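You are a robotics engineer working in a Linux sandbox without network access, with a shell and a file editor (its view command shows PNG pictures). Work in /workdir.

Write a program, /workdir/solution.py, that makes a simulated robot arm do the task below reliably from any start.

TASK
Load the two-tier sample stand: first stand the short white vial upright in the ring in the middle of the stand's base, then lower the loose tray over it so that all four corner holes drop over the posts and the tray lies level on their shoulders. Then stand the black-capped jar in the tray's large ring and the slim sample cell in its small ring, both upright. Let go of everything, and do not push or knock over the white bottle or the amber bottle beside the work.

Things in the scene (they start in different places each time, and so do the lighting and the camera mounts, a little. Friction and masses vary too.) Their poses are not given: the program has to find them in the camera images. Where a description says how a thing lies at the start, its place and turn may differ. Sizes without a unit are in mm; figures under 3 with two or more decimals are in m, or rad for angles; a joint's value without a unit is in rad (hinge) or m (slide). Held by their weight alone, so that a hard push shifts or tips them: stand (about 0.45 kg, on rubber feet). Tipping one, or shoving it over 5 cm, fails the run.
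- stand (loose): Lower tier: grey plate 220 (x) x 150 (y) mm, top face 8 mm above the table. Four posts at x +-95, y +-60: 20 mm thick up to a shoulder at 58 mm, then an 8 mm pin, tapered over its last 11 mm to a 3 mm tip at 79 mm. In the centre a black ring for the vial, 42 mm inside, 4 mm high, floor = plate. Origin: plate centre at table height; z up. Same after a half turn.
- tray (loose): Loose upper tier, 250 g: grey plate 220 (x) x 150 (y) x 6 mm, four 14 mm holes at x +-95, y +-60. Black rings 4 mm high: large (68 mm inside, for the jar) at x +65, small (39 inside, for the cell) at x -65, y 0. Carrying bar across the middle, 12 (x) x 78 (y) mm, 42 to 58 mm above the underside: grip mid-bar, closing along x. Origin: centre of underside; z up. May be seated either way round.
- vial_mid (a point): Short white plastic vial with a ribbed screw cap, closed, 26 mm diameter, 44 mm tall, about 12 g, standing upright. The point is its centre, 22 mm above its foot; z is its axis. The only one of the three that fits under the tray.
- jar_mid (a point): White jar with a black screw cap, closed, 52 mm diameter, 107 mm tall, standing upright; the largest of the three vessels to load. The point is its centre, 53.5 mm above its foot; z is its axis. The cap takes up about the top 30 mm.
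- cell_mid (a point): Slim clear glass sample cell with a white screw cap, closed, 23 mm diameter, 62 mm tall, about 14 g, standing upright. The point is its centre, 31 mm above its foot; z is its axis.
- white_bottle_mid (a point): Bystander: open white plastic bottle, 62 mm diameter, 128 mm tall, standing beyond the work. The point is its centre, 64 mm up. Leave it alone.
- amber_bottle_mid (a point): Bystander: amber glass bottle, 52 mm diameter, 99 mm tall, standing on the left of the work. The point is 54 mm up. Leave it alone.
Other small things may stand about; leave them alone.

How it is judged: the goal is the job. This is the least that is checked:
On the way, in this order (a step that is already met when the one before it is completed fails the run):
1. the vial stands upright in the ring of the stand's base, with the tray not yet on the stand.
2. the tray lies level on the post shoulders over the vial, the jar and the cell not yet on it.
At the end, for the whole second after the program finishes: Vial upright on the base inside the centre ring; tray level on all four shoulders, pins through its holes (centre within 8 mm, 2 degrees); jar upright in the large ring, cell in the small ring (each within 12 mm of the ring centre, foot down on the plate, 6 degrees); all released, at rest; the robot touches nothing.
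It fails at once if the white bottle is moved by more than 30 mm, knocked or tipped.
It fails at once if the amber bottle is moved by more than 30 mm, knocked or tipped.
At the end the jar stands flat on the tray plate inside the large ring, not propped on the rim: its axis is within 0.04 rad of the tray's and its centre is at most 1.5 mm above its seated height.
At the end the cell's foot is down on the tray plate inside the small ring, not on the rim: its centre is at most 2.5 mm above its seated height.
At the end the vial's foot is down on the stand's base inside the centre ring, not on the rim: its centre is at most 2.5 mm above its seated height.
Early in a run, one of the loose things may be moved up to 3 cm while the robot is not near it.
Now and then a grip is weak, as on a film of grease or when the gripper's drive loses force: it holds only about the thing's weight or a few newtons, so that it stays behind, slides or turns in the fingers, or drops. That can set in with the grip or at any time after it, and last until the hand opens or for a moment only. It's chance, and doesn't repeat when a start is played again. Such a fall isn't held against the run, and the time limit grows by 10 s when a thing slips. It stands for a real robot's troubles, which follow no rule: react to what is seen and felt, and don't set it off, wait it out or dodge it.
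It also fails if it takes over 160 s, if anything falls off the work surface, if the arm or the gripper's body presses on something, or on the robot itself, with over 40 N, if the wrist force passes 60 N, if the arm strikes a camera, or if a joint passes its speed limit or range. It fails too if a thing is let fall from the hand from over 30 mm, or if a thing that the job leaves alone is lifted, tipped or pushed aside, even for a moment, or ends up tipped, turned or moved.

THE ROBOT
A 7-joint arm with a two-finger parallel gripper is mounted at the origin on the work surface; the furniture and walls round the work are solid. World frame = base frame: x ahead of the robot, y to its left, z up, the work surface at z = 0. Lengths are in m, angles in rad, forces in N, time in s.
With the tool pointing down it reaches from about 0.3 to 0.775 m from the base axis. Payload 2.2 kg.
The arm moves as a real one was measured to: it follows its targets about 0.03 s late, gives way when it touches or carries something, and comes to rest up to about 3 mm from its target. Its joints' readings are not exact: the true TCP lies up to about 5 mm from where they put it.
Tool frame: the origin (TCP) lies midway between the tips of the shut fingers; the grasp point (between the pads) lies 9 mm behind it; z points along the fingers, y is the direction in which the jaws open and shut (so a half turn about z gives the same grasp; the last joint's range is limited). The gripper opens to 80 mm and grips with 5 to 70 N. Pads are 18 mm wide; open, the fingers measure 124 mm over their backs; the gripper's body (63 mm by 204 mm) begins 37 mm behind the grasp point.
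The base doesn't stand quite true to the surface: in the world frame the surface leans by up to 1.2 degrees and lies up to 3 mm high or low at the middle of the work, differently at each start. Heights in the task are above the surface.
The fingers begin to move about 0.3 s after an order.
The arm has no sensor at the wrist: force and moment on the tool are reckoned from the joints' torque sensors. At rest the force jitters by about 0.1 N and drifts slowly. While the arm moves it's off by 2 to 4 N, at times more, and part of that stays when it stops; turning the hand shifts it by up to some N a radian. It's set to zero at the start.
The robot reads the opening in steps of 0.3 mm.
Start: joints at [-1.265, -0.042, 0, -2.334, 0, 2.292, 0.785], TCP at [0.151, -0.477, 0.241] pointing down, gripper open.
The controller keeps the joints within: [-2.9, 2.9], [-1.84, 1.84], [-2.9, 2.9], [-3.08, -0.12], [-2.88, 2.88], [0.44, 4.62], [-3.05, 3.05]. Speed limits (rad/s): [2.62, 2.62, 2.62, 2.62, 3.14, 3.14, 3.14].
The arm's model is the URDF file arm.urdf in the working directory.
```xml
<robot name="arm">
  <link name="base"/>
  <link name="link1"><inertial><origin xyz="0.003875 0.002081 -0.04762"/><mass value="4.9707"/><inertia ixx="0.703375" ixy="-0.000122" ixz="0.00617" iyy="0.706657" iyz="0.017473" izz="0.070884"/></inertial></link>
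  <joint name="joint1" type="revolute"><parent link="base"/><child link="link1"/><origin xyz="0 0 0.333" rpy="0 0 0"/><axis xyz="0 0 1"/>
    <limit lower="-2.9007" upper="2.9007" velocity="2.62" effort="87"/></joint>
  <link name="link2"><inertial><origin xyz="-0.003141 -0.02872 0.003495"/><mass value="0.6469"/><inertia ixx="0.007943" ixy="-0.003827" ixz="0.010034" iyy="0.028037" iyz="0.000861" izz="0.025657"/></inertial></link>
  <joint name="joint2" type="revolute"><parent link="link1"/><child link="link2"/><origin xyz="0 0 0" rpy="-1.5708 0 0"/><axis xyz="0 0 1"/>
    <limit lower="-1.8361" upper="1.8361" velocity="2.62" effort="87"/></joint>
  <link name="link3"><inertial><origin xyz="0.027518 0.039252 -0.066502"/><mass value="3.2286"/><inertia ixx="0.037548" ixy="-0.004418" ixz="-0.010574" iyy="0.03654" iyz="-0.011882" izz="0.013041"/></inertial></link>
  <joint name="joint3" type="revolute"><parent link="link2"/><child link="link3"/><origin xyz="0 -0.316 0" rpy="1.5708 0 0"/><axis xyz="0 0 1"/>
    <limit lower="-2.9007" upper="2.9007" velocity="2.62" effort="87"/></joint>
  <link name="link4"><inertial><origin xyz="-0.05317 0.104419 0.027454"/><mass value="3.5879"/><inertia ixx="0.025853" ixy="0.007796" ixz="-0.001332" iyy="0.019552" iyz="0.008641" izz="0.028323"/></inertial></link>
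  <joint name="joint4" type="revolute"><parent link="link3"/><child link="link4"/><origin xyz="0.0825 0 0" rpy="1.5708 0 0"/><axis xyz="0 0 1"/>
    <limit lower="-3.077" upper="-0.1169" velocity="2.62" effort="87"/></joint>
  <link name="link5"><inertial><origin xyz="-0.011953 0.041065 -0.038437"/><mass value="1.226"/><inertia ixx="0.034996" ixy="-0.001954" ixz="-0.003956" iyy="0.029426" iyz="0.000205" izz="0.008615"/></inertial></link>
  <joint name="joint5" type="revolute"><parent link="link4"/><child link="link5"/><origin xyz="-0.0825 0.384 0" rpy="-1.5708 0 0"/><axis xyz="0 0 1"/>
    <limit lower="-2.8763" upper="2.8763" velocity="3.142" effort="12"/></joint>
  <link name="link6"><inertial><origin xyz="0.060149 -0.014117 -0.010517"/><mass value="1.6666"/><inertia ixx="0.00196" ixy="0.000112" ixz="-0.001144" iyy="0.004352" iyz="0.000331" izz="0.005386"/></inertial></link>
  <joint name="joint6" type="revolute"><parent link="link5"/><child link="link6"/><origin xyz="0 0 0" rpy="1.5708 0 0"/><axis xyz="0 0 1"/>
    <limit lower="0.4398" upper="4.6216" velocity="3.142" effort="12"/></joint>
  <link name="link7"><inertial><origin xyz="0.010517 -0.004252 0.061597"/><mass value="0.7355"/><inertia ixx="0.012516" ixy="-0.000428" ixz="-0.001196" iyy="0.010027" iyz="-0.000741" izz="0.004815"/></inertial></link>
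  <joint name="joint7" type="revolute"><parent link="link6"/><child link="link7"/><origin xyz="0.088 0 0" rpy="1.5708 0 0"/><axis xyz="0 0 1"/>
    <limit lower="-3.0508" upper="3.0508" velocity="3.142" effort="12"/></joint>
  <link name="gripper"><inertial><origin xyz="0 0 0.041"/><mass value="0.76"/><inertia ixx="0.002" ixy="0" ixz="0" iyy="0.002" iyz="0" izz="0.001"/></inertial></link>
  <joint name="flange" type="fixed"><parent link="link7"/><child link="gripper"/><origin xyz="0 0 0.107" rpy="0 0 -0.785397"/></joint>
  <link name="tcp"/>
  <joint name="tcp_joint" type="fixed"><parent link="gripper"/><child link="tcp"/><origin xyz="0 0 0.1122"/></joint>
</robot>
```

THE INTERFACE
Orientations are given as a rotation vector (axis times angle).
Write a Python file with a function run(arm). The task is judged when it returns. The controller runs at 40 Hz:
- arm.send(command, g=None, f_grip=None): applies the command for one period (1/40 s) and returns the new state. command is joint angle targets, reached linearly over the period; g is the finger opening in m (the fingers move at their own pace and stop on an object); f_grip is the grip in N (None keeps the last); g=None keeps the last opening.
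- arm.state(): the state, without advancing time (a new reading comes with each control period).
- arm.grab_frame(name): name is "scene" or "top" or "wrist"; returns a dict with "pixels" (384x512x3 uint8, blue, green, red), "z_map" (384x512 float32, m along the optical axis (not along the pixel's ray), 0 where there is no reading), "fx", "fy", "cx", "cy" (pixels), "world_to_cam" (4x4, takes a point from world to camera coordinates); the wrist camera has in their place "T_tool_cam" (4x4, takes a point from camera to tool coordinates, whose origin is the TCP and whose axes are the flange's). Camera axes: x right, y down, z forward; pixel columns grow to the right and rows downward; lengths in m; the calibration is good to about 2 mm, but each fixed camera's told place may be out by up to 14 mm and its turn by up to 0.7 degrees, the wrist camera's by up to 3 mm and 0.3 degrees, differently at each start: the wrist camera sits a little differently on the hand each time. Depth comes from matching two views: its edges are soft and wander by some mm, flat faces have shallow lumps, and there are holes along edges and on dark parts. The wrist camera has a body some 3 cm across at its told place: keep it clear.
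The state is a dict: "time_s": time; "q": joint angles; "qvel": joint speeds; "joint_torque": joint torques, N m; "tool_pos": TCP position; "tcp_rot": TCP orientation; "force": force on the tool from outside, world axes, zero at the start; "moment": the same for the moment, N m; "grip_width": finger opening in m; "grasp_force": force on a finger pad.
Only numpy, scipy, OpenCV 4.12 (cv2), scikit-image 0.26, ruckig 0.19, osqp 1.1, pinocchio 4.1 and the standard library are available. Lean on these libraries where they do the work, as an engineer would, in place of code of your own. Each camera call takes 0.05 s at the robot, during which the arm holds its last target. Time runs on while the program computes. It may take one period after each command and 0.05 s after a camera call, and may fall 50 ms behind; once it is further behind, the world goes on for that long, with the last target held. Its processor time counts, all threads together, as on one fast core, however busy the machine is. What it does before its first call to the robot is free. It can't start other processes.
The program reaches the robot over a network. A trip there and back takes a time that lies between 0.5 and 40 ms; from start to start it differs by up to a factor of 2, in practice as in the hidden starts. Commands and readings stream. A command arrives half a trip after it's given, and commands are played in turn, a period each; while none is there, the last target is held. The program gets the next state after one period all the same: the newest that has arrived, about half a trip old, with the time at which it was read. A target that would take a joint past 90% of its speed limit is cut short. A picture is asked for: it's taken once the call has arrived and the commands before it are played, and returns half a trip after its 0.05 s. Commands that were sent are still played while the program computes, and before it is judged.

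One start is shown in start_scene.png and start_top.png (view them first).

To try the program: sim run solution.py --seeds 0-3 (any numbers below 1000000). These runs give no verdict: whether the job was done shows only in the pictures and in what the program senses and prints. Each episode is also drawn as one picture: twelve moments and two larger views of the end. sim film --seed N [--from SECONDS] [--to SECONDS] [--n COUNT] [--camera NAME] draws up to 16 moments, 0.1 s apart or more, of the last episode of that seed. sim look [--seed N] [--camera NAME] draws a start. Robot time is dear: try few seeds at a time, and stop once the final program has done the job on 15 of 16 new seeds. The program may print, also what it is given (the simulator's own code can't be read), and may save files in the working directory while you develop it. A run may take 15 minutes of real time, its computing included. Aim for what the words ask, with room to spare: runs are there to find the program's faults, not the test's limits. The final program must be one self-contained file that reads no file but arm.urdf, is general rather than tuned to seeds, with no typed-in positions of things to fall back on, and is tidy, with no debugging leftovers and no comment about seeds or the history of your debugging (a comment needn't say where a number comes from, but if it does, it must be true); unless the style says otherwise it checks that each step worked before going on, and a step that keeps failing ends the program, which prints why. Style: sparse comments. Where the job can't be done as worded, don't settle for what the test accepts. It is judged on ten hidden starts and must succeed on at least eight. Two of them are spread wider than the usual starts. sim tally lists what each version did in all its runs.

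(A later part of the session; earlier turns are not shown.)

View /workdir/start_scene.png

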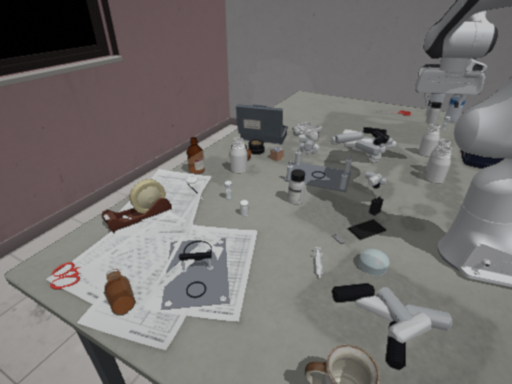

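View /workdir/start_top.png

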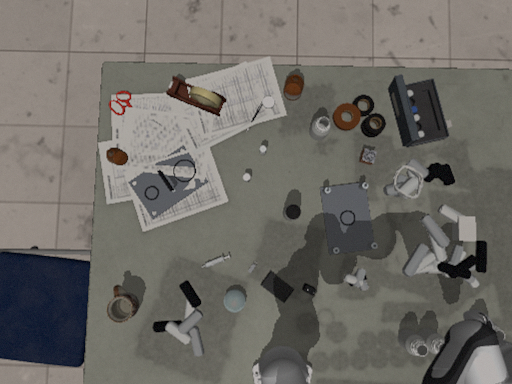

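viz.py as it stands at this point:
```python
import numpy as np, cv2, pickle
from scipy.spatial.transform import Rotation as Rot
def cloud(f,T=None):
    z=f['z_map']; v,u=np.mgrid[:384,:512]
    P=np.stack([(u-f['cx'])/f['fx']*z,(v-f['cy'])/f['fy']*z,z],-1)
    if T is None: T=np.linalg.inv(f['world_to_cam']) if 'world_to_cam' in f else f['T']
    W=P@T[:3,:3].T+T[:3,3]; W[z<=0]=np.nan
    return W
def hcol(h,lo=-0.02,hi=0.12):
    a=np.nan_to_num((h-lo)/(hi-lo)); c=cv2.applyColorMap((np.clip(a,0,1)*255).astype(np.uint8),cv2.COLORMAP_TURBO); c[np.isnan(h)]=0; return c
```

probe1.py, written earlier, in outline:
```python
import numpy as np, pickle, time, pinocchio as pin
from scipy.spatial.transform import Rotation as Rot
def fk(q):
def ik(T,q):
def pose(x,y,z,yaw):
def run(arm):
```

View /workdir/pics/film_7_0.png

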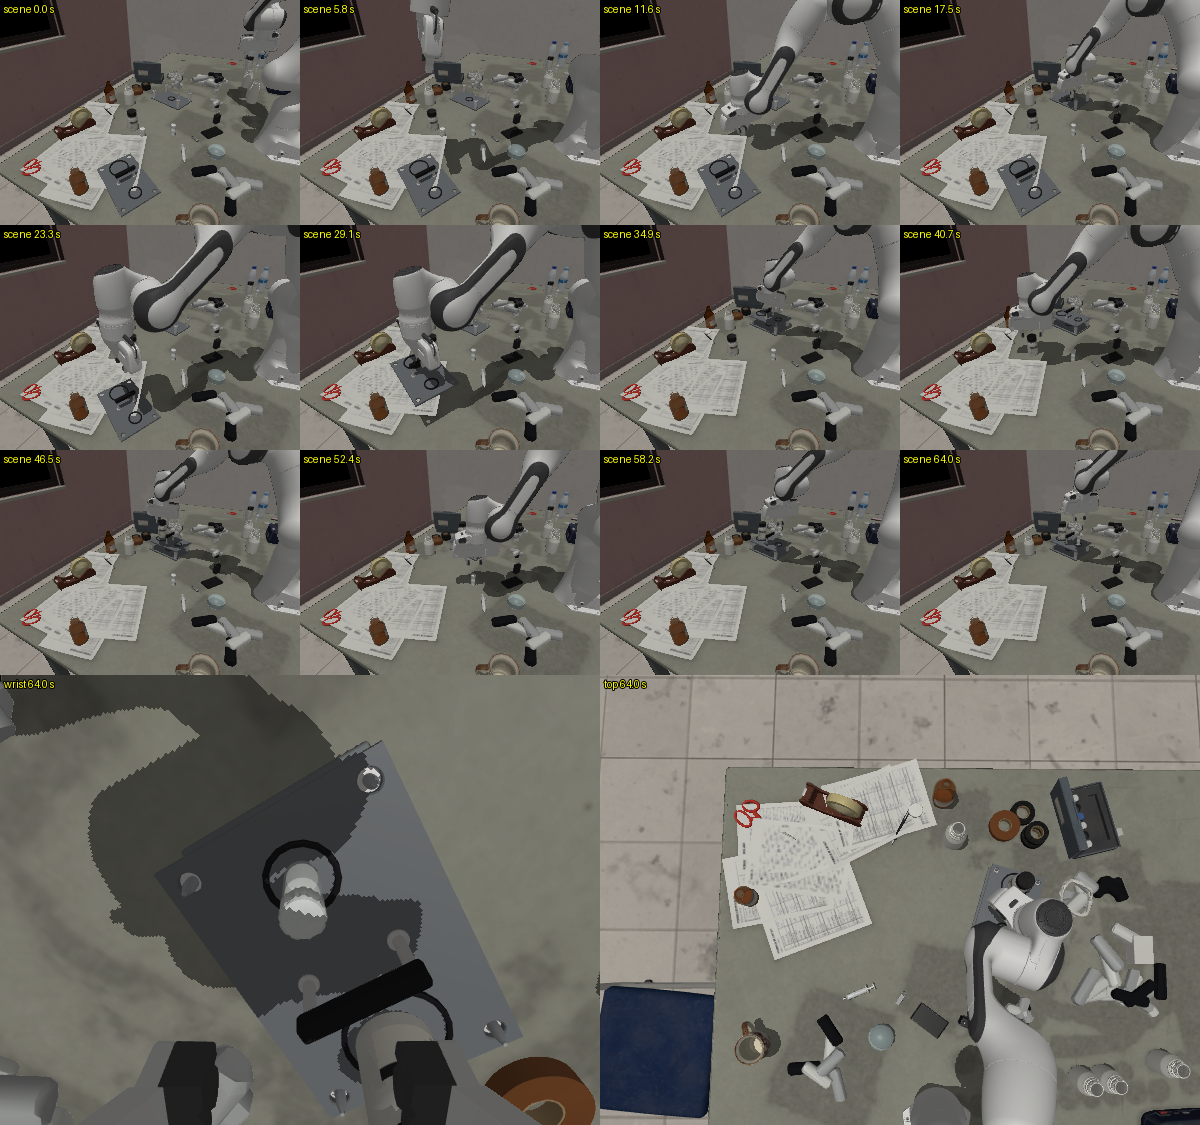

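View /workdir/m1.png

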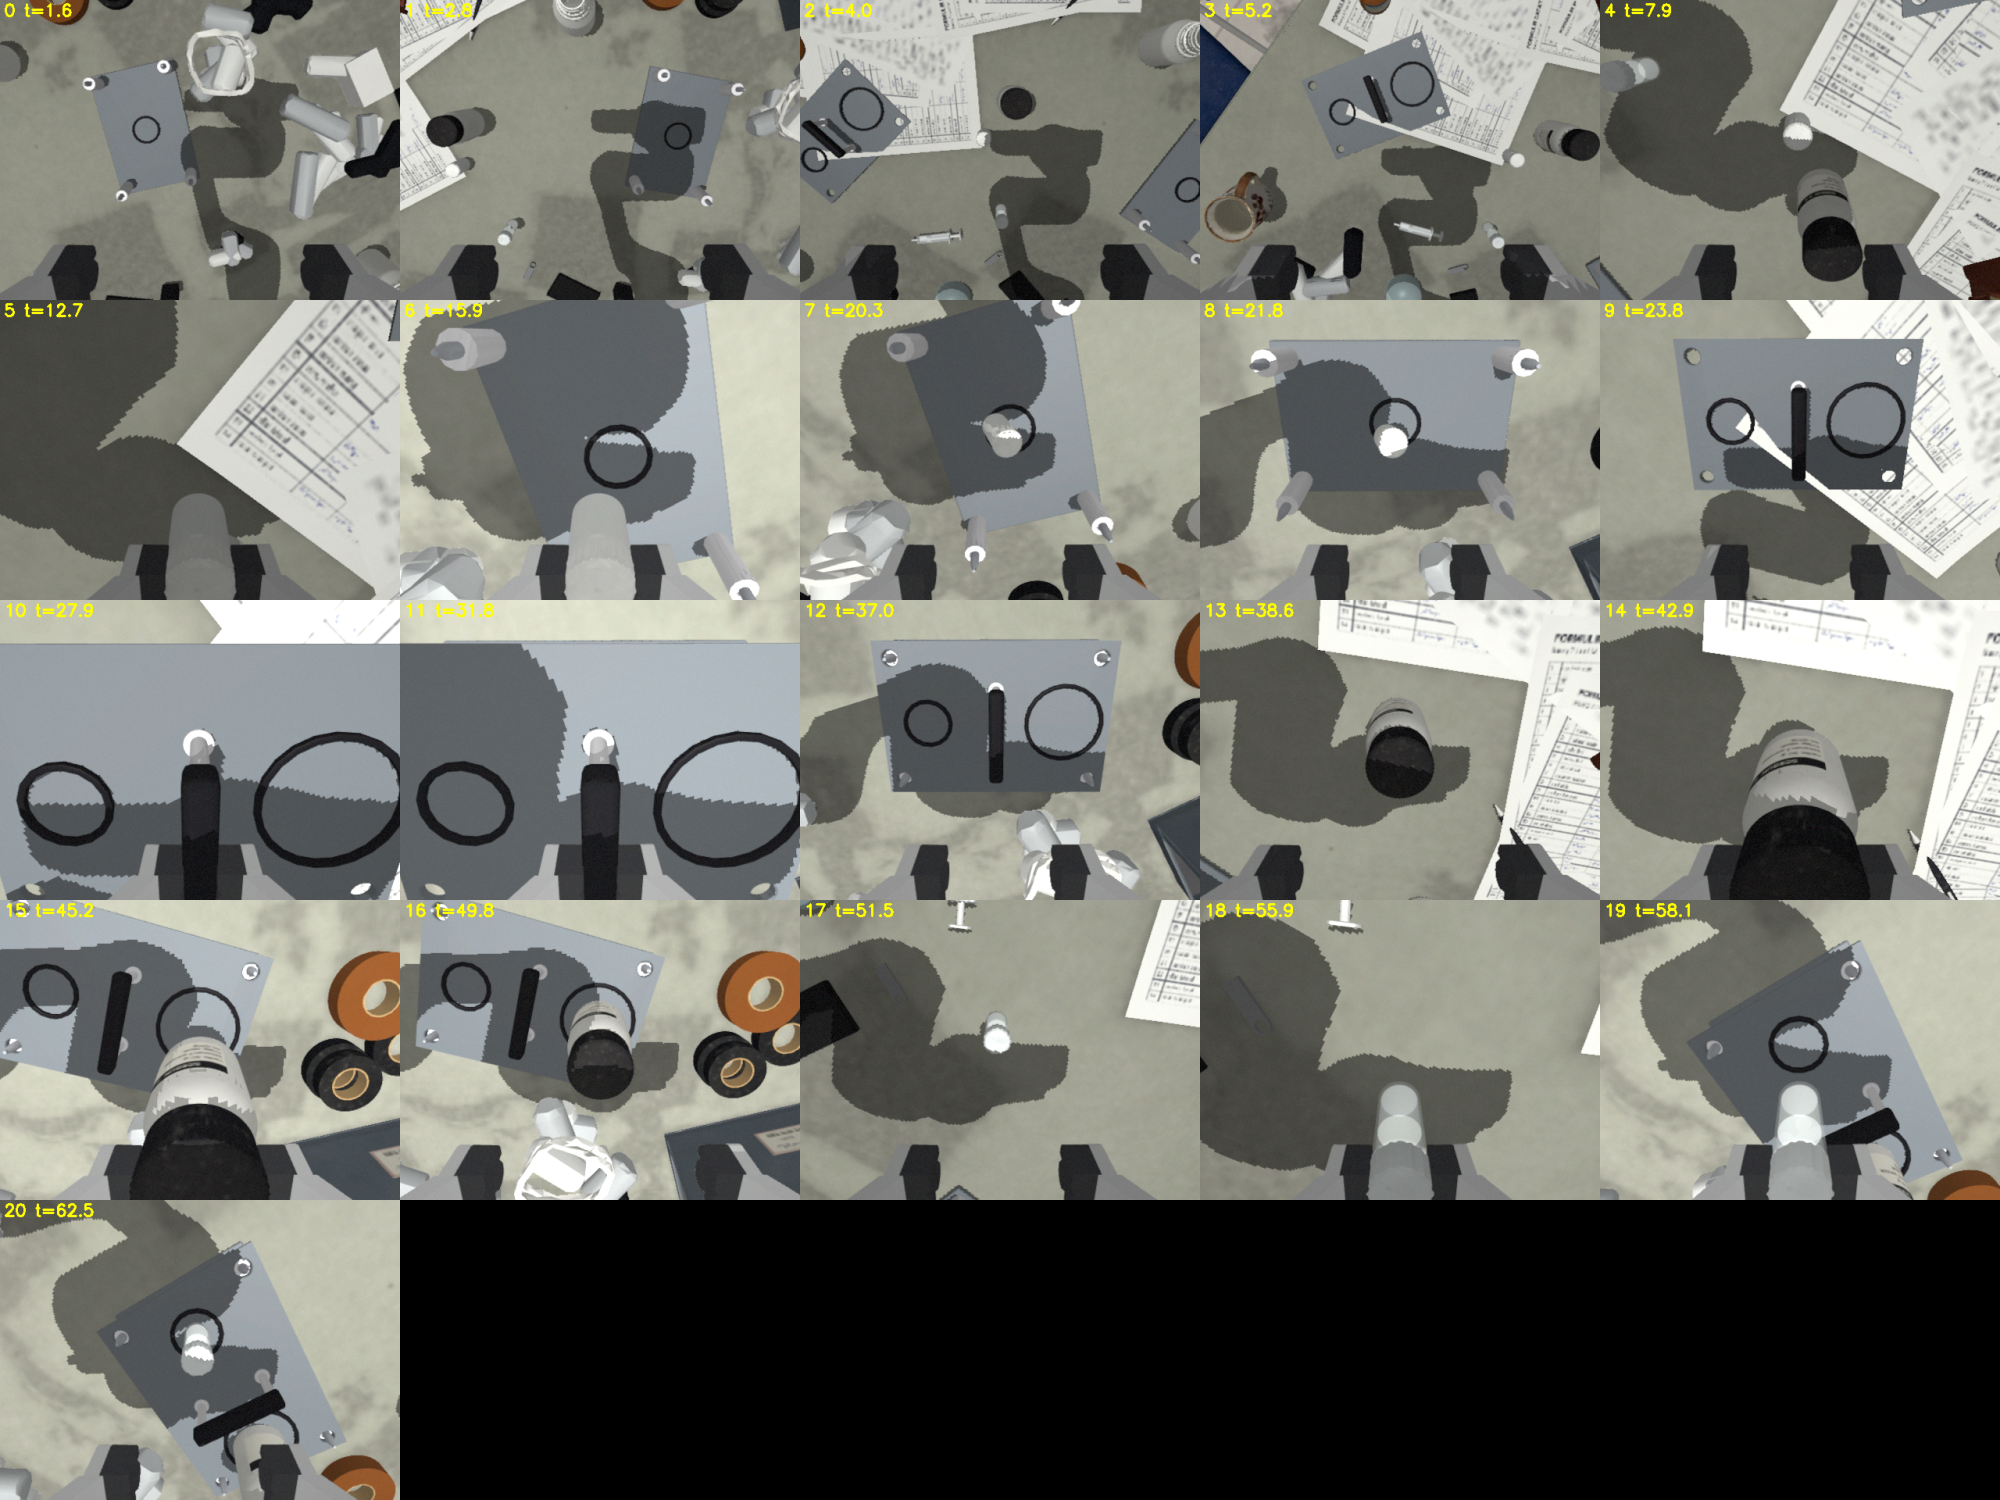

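```bash
cd /workdir; cat > an3.py <<'E'
from viz import *
import probe1
np.set_printoptions(precision=1,suppress=True,linewidth=200)
d=pickle.load(open('data/r_22705188.pkl','rb'))
def show(a,b,k=2):
    for c,g,st in [l for l in d['log'] if a<l[2]['time_s']<b][::k]:
        print(f"{st['time_s']:.2f} z={st['tool_pos'][2]*1e3:.1f} dz={(probe1.fk(c)[2,3]-st['tool_pos'][2])*1e3:.1f} g={g} w={st['grip_width']*1e3:.1f} gf={st['grasp_force']:.1f}",st['force'])
show(10,13.2,3);print();show(17.5,20,2);print();show(32.8,36,3)
ims=[];pl=[]
for i in (5,14,18):
    f=d['frames'][i]
    ims.append(cv2.resize(cv2.convertScaleAbs(f['pixels'][134:,130:380],alpha=1.7),(600,600),interpolation=cv2.INTER_CUBIC))
    P=cloud(f,d['mount']@f['T_tool_cam']).reshape(-1,3)*1e3; P=P[(P[:,2]<120)&(abs(P[:,1])<5)]
    im=np.zeros((600,600,3),np.uint8)
    for k in range(-30,121,10): cv2.line(im,(0,k*4+120),(600,k*4+120),(60,60,60) if k else (0,0,255)); cv2.line(im,(k*4+200,0),(k*4+200,600),(60,60,60) if k else (0,0,255))
    for p in P: cv2.circle(im,(int(p[0]*4+200),int(p[2]*4+120)),0,(255,255,255))
    pl.append(im)
cv2.imwrite('m1.png',np.vstack([np.hstack(ims),np.hstack(pl)]))
E
python3 an3.py
```

View /workdir/m1.png

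```text
10.02 z=62.9 dz=0.5 g=0.05 w=50.0 gf=0.0 [-7.7  1.1 -0.7]
10.09 z=62.9 dz=0.5 g=0.05 w=50.0 gf=0.0 [-7.5  0.9 -0.7]
10.17 z=62.8 dz=0.5 g=0.05 w=50.0 gf=0.0 [-7.3  0.8 -0.4]
10.24 z=62.9 dz=0.6 g=0.05 w=50.0 gf=0.0 [-7.2  0.8 -0.6]
10.32 z=62.7 dz=1.0 g=0.05 w=50.0 gf=0.0 [-7.   0.9 -0.3]
10.39 z=62.6 dz=1.2 g=0.05 w=50.0 gf=0.0 [-7.   0.8 -0.2]
10.47 z=62.8 dz=1.0 g=0.05 w=50.0 gf=0.0 [-6.5  1.3  0.2]
10.54 z=62.9 dz=0.8 g=0.05 w=50.0 gf=0.0 [-6.5  1.5  0.5]
10.62 z=62.9 dz=-0.0 g=0.05 w=50.0 gf=0.0 [-6.3  1.5  0.3]
10.69 z=62.6 dz=-2.7 g=0.05 w=50.0 gf=0.0 [-6.3  1.4  0.8]
10.77 z=60.0 dz=-5.1 g=0.05 w=50.0 gf=0.0 [-6.5  1.1  1.5]
10.84 z=54.2 dz=-5.1 g=0.05 w=50.0 gf=0.0 [-5.6  2.4  1.2]
10.92 z=46.5 dz=-3.5 g=0.05 w=50.0 gf=0.0 [-6.5  2.2 -0.6]
10.99 z=39.5 dz=-2.1 g=0.05 w=50.0 gf=0.0 [-5.8  2.3  0.1]
11.07 z=34.1 dz=-1.2 g=0.05 w=50.0 gf=0.0 [-5.8  2.2 -0.4]
11.14 z=30.7 dz=0.0 g=0.05 w=50.0 gf=0.0 [-6.4  1.5 -1.4]
11.22 z=29.6 dz=0.7 g=0.05 w=50.0 gf=0.0 [-6.5  1.1 -0. ]
11.29 z=29.7 dz=0.6 g=0.0 w=50.0 gf=0.0 [-6.5  0.5  0. ]
11.37 z=29.8 dz=0.5 g=0.0 w=50.0 gf=0.0 [-6.1  1.   0.2]
11.44 z=29.8 dz=0.5 g=0.0 w=50.0 gf=0.0 [-6.2  0.8  0.2]
11.52 z=29.8 dz=0.5 g=0.0 w=50.0 gf=0.0 [-6.2  0.8  0.3]
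11.59 z=29.8 dz=0.5 g=0.0 w=48.4 gf=0.0 [-6.3  0.8  0.2]
11.67 z=29.8 dz=0.5 g=0.0 w=42.3 gf=0.0 [-6.2  0.8  0. ]
11.74 z=29.8 dz=0.5 g=0.0 w=35.0 gf=0.0 [-6.1  0.9  0.1]
11.82 z=29.8 dz=0.5 g=0.0 w=27.8 gf=0.0 [-6.3  0.7  0. ]
11.89 z=29.8 dz=0.5 g=0.0 w=23.9 gf=40.0 [-6.2  0.6  0.5]
11.97 z=29.8 dz=0.5 g=0.0 w=23.9 gf=40.0 [-6.2  0.6  0.4]
12.04 z=29.8 dz=0.6 g=0.0 w=23.9 gf=40.0 [-6.1  0.5  0.4]
12.12 z=29.9 dz=1.9 g=0.0 w=23.9 gf=40.0 [-6.2  0.7 -0.4]
12.19 z=31.2 dz=5.1 g=0.0 w=23.9 gf=40.0 [-6.4  1.4 -1.6]
12.27 z=36.3 dz=8.7 g=0.0 w=23.9 gf=40.0 [-6.7  1.6 -1.7]
12.34 z=46.8 dz=9.5 g=0.0 w=23.9 gf=40.0 [-5.9  1.4 -1.7]
12.42 z=61.0 dz=7.2 g=0.0 w=23.9 gf=40.0 [-6.9  1.9  0.7]
12.49 z=74.9 dz=3.9 g=0.0 w=23.9 gf=40.0 [-6.7  2.3  0.7]
12.57 z=85.3 dz=0.9 g=0.0 w=23.9 gf=40.0 [-6.8  2.5  1.7]
12.64 z=90.7 dz=-1.2 g=0.0 w=23.9 gf=40.0 [-7.2  3.   1.8]
12.72 z=91.5 dz=-1.2 g=0.0 w=23.9 gf=40.0 [-7.2  2.6  0.9]
12.79 z=90.6 dz=-0.4 g=0.0 w=23.9 gf=40.0 [-8.   2.4  0.2]
12.87 z=90.3 dz=-0.0 g=0.0 w=23.9 gf=40.0 [-7.2  2.5  0.2]
12.94 z=90.3 dz=-0.1 g=0.0 w=23.9 gf=40.0 [-6.9  2.4  0.4]
13.07 z=90.3 dz=-0.1 g=0.0 w=23.9 gf=40.0 [-7.1  2.4  0.4]
13.15 z=90.3 dz=0.7 g=0.0 w=23.9 gf=40.0 [-7.1  2.1  0.3]

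17.51 z=48.3 dz=1.1 g=0.0 w=23.9 gf=40.0 [-5.5  1.3 -0.1]
17.56 z=48.3 dz=1.6 g=0.0 w=23.9 gf=40.0 [-5.9  1.6  0.1]
17.61 z=48.2 dz=1.7 g=0.0 w=23.9 gf=40.0 [-5.7  1.6 -0.1]
17.66 z=48.4 dz=1.6 g=0.0 w=23.9 gf=40.0 [-6.1  1.6 -0.4]
17.71 z=48.6 dz=1.3 g=0.0 w=23.9 gf=40.0 [-5.9  2.  -0.6]
17.76 z=48.8 dz=1.2 g=0.0 w=23.9 gf=40.0 [-5.7  2.1 -0.3]
17.81 z=48.8 dz=1.1 g=0.0 w=23.9 gf=40.0 [-5.9  2.2 -0.1]
17.86 z=48.8 dz=0.7 g=0.0 w=23.9 gf=40.0 [-5.5  2.2  0. ]
17.91 z=48.8 dz=0.0 g=0.0 w=23.9 gf=40.0 [-5.7  2.2 -0.1]
17.96 z=48.7 dz=-0.6 g=0.0 w=23.9 gf=40.0 [-5.8  2.3 -0.2]
18.01 z=48.3 dz=-1.0 g=0.0 w=23.9 gf=40.0 [-5.9  2.1  0.2]
18.06 z=47.5 dz=-0.9 g=0.0 w=23.9 gf=40.0 [-5.5  1.7  0. ]
18.11 z=46.5 dz=-0.6 g=0.0 w=23.9 gf=40.0 [-5.3  1.   0.4]
18.16 z=45.5 dz=-0.4 g=0.0 w=23.9 gf=40.0 [-5.3  0.5  0.9]
18.21 z=44.7 dz=-0.3 g=0.0 w=23.9 gf=40.0 [-5.4 -0.2  0.9]
18.26 z=44.0 dz=-0.4 g=0.0 w=23.9 gf=40.0 [-4.9 -0.3  0.9]
18.31 z=43.3 dz=-0.4 g=0.0 w=23.9 gf=40.0 [-5.2 -0.6  0.8]
18.36 z=42.7 dz=-0.5 g=0.0 w=23.9 gf=40.0 [-5.6 -0.1  1.3]
18.41 z=42.0 dz=-0.6 g=0.0 w=23.9 gf=40.0 [-5.6 -0.   1.3]
18.46 z=41.2 dz=-0.6 g=0.0 w=23.9 gf=40.0 [-6.5 -0.3  1. ]
18.51 z=40.5 dz=-0.5 g=0.0 w=23.9 gf=40.0 [-6.5  0.2  0.7]
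18.56 z=39.7 dz=-0.5 g=0.0 w=23.9 gf=40.0 [-6.1  0.1  0.5]
18.61 z=38.9 dz=-0.5 g=0.0 w=23.9 gf=40.0 [-5.7  0.5  0.4]
18.66 z=38.2 dz=-0.5 g=0.0 w=23.9 gf=40.0 [-5.2  0.   0.8]
18.71 z=37.4 dz=-0.5 g=0.0 w=23.9 gf=40.0 [-5.2 -0.1  0.5]
18.76 z=37.1 dz=-0.9 g=0.0 w=23.9 gf=40.0 [-4.8 -0.4  1. ]
18.81 z=37.0 dz=-1.5 g=0.0 w=23.9 gf=40.0 [-5.8 -0.6  4.5]
18.86 z=37.0 dz=-2.3 g=0.0 w=23.9 gf=40.0 [-5.4 -0.8  4.2]
18.91 z=36.9 dz=-3.0 g=0.0 w=23.9 gf=40.0 [-5.6 -1.2  5.3]
18.96 z=36.9 dz=-2.8 g=0.0 w=23.9 gf=40.0 [-5.5 -1.3  5.5]
19.01 z=37.0 dz=-1.9 g=0.0 w=23.9 gf=40.0 [-5.5 -1.3  4.6]
19.06 z=37.0 dz=-0.9 g=0.0 w=23.9 gf=40.0 [-5.4 -1.2  3.2]
19.11 z=37.1 dz=-0.4 g=0.0 w=23.9 gf=40.0 [-5.4 -1.3  2.4]
19.16 z=37.1 dz=-0.4 g=0.05 w=23.9 gf=40.0 [-5.4 -1.2  2.4]
19.21 z=37.1 dz=-0.4 g=0.05 w=23.9 gf=40.0 [-5.4 -1.1  2.4]
19.26 z=37.1 dz=-0.4 g=0.05 w=23.9 gf=40.0 [-5.4 -1.3  2.4]
19.31 z=37.1 dz=-0.4 g=0.05 w=23.9 gf=40.0 [-5.2 -1.3  2.4]
19.36 z=37.1 dz=-0.4 g=0.05 w=23.9 gf=40.0 [-5.4 -1.1  2.4]
19.41 z=37.1 dz=-0.4 g=0.05 w=23.9 gf=40.0 [-5.3 -1.1  2.4]
19.46 z=37.1 dz=-0.4 g=0.05 w=24.5 gf=11.0 [-4.9 -1.3  2. ]
19.51 z=37.0 dz=-0.3 g=0.05 w=27.2 gf=0.0 [-4.9 -0.9  0.5]
19.56 z=36.8 dz=-0.1 g=0.05 w=31.7 gf=0.0 [-5.  -1.2  0.2]
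19.61 z=36.6 dz=0.0 g=0.05 w=36.4 gf=0.0 [-5.2 -0.8  0.3]
19.66 z=36.6 dz=0.1 g=0.05 w=41.4 gf=0.0 [-5.3 -0.9  0.4]
19.71 z=36.6 dz=0.1 g=0.05 w=46.1 gf=0.0 [-5.4 -1.   0.3]
19.76 z=36.6 dz=0.1 g=0.05 w=48.6 gf=0.0 [-5.4 -0.9  0.3]
19.81 z=36.6 dz=0.2 g=0.05 w=49.5 gf=0.0 [-5.4 -1.2  0.2]
19.86 z=36.6 dz=0.9 g=0.05 w=49.8 gf=0.0 [-5.4 -1.1  0.2]
19.91 z=36.7 dz=2.7 g=0.05 w=50.0 gf=0.0 [-5.3 -0.9 -0.2]
19.96 z=37.7 dz=5.5 g=0.05 w=50.0 gf=0.0 [-5.8 -0.6 -0.9]

32.82 z=126.4 dz=2.2 g=0.0 w=11.7 gf=40.0 [-6.8  9.1 -1.6]
32.89 z=126.4 dz=2.5 g=0.0 w=11.7 gf=40.0 [-6.9  8.9 -1.6]
32.97 z=126.4 dz=3.5 g=0.0 w=11.7 gf=40.0 [-6.8  8.8 -1.2]
33.04 z=126.9 dz=3.9 g=0.0 w=11.7 gf=40.0 [-7.4  8.7 -1.8]
33.12 z=127.8 dz=3.0 g=0.0 w=11.7 gf=40.0 [-7.2  8.6 -2.4]
33.19 z=128.3 dz=2.5 g=0.0 w=11.7 gf=40.0 [-7.   8.6 -1.8]
33.27 z=128.3 dz=2.5 g=0.0 w=11.7 gf=40.0 [-6.9  8.7 -2.1]
33.34 z=128.3 dz=2.3 g=0.0 w=11.7 gf=40.0 [-7.   8.7 -2. ]
33.42 z=128.2 dz=1.2 g=0.0 w=11.7 gf=40.0 [-7.   8.8 -2.2]
33.49 z=127.6 dz=0.3 g=0.0 w=11.7 gf=40.0 [-7.6  9.4 -2. ]
33.57 z=126.0 dz=0.5 g=0.0 w=11.7 gf=40.0 [-7.2  8.7 -1.6]
33.64 z=124.0 dz=0.9 g=0.0 w=11.7 gf=40.0 [-6.6  8.4 -2. ]
33.72 z=122.3 dz=1.2 g=0.0 w=11.7 gf=40.0 [-5.7  9.1 -2.4]
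33.79 z=120.9 dz=1.1 g=0.0 w=11.7 gf=40.0 [-5.8  9.1 -2.1]
33.87 z=119.6 dz=0.8 g=0.0 w=11.7 gf=40.0 [-6.1  9.4 -2.8]
33.94 z=118.2 dz=0.7 g=0.0 w=11.7 gf=40.0 [-6.2  9.1 -2.2]
34.02 z=116.7 dz=0.8 g=0.0 w=11.7 gf=40.0 [-4.9  8.4 -2.5]
34.09 z=115.1 dz=0.9 g=0.0 w=11.7 gf=40.0 [-4.9  9.  -2.1]
34.17 z=113.5 dz=0.9 g=0.0 w=11.7 gf=40.0 [-5.3  9.3 -2.4]
34.24 z=112.1 dz=0.9 g=0.0 w=11.7 gf=40.0 [-5.4  9.  -1.6]
34.32 z=110.6 dz=0.8 g=0.0 w=11.7 gf=40.0 [-6.1  8.2 -1.4]
34.39 z=109.2 dz=0.8 g=0.0 w=11.7 gf=40.0 [-6.5  8.7 -1.2]
34.47 z=107.6 dz=0.8 g=0.0 w=11.7 gf=40.0 [-6.3  8.2 -1.3]
34.54 z=106.1 dz=0.9 g=0.0 w=11.7 gf=40.0 [-6.1  9.2 -1.2]
34.62 z=104.6 dz=0.9 g=0.0 w=11.7 gf=40.0 [-5.9  9.  -0.6]
34.69 z=103.1 dz=0.9 g=0.0 w=11.7 gf=40.0 [-6.4  9.  -1.5]
34.77 z=101.7 dz=0.8 g=0.0 w=11.7 gf=40.0 [-6.   8.4 -2.3]
34.84 z=101.1 dz=-0.1 g=0.0 w=11.7 gf=40.0 [-4.8  8.8 -1.1]
34.92 z=100.9 dz=-1.4 g=0.0 w=11.7 gf=40.0 [-5.7  8.4  2.7]
34.99 z=100.9 dz=-2.5 g=0.0 w=11.7 gf=40.0 [-6.4  7.9  5.2]
35.07 z=100.9 dz=-2.7 g=0.0 w=11.7 gf=40.0 [-6.4  7.9  5.7]
35.14 z=100.8 dz=-2.7 g=0.04 w=11.7 gf=40.0 [-6.4  8.   5.6]
35.22 z=100.9 dz=-2.7 g=0.04 w=11.7 gf=40.0 [-6.5  7.9  5.6]
35.29 z=100.9 dz=-2.7 g=0.04 w=11.7 gf=40.0 [-6.6  8.   5.6]
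35.37 z=100.9 dz=-2.7 g=0.04 w=11.7 gf=40.0 [-6.5  7.9  5.7]
35.44 z=100.0 dz=-1.9 g=0.04 w=15.0 gf=0.0 [-5.2  8.8  1.5]
35.52 z=97.7 dz=0.4 g=0.04 w=21.7 gf=0.0 [-5.1  9.   0.1]
35.59 z=96.8 dz=1.4 g=0.04 w=29.2 gf=0.0 [-5.9  9.  -0.3]
35.67 z=97.0 dz=1.1 g=0.04 w=36.4 gf=0.0 [-5.5  9.5  0.5]
35.74 z=97.1 dz=1.0 g=0.04 w=39.2 gf=0.0 [-5.8  9.4  0.6]
35.82 z=97.2 dz=1.7 g=0.04 w=39.8 gf=0.0 [-5.9  9.4  0.5]
35.89 z=98.0 dz=4.4 g=0.04 w=40.0 gf=0.0 [-6.2  8.6 -0.5]
35.97 z=101.9 dz=8.4 g=0.04 w=40.0 gf=0.0 [-5.7  9.8 -1. ]
```

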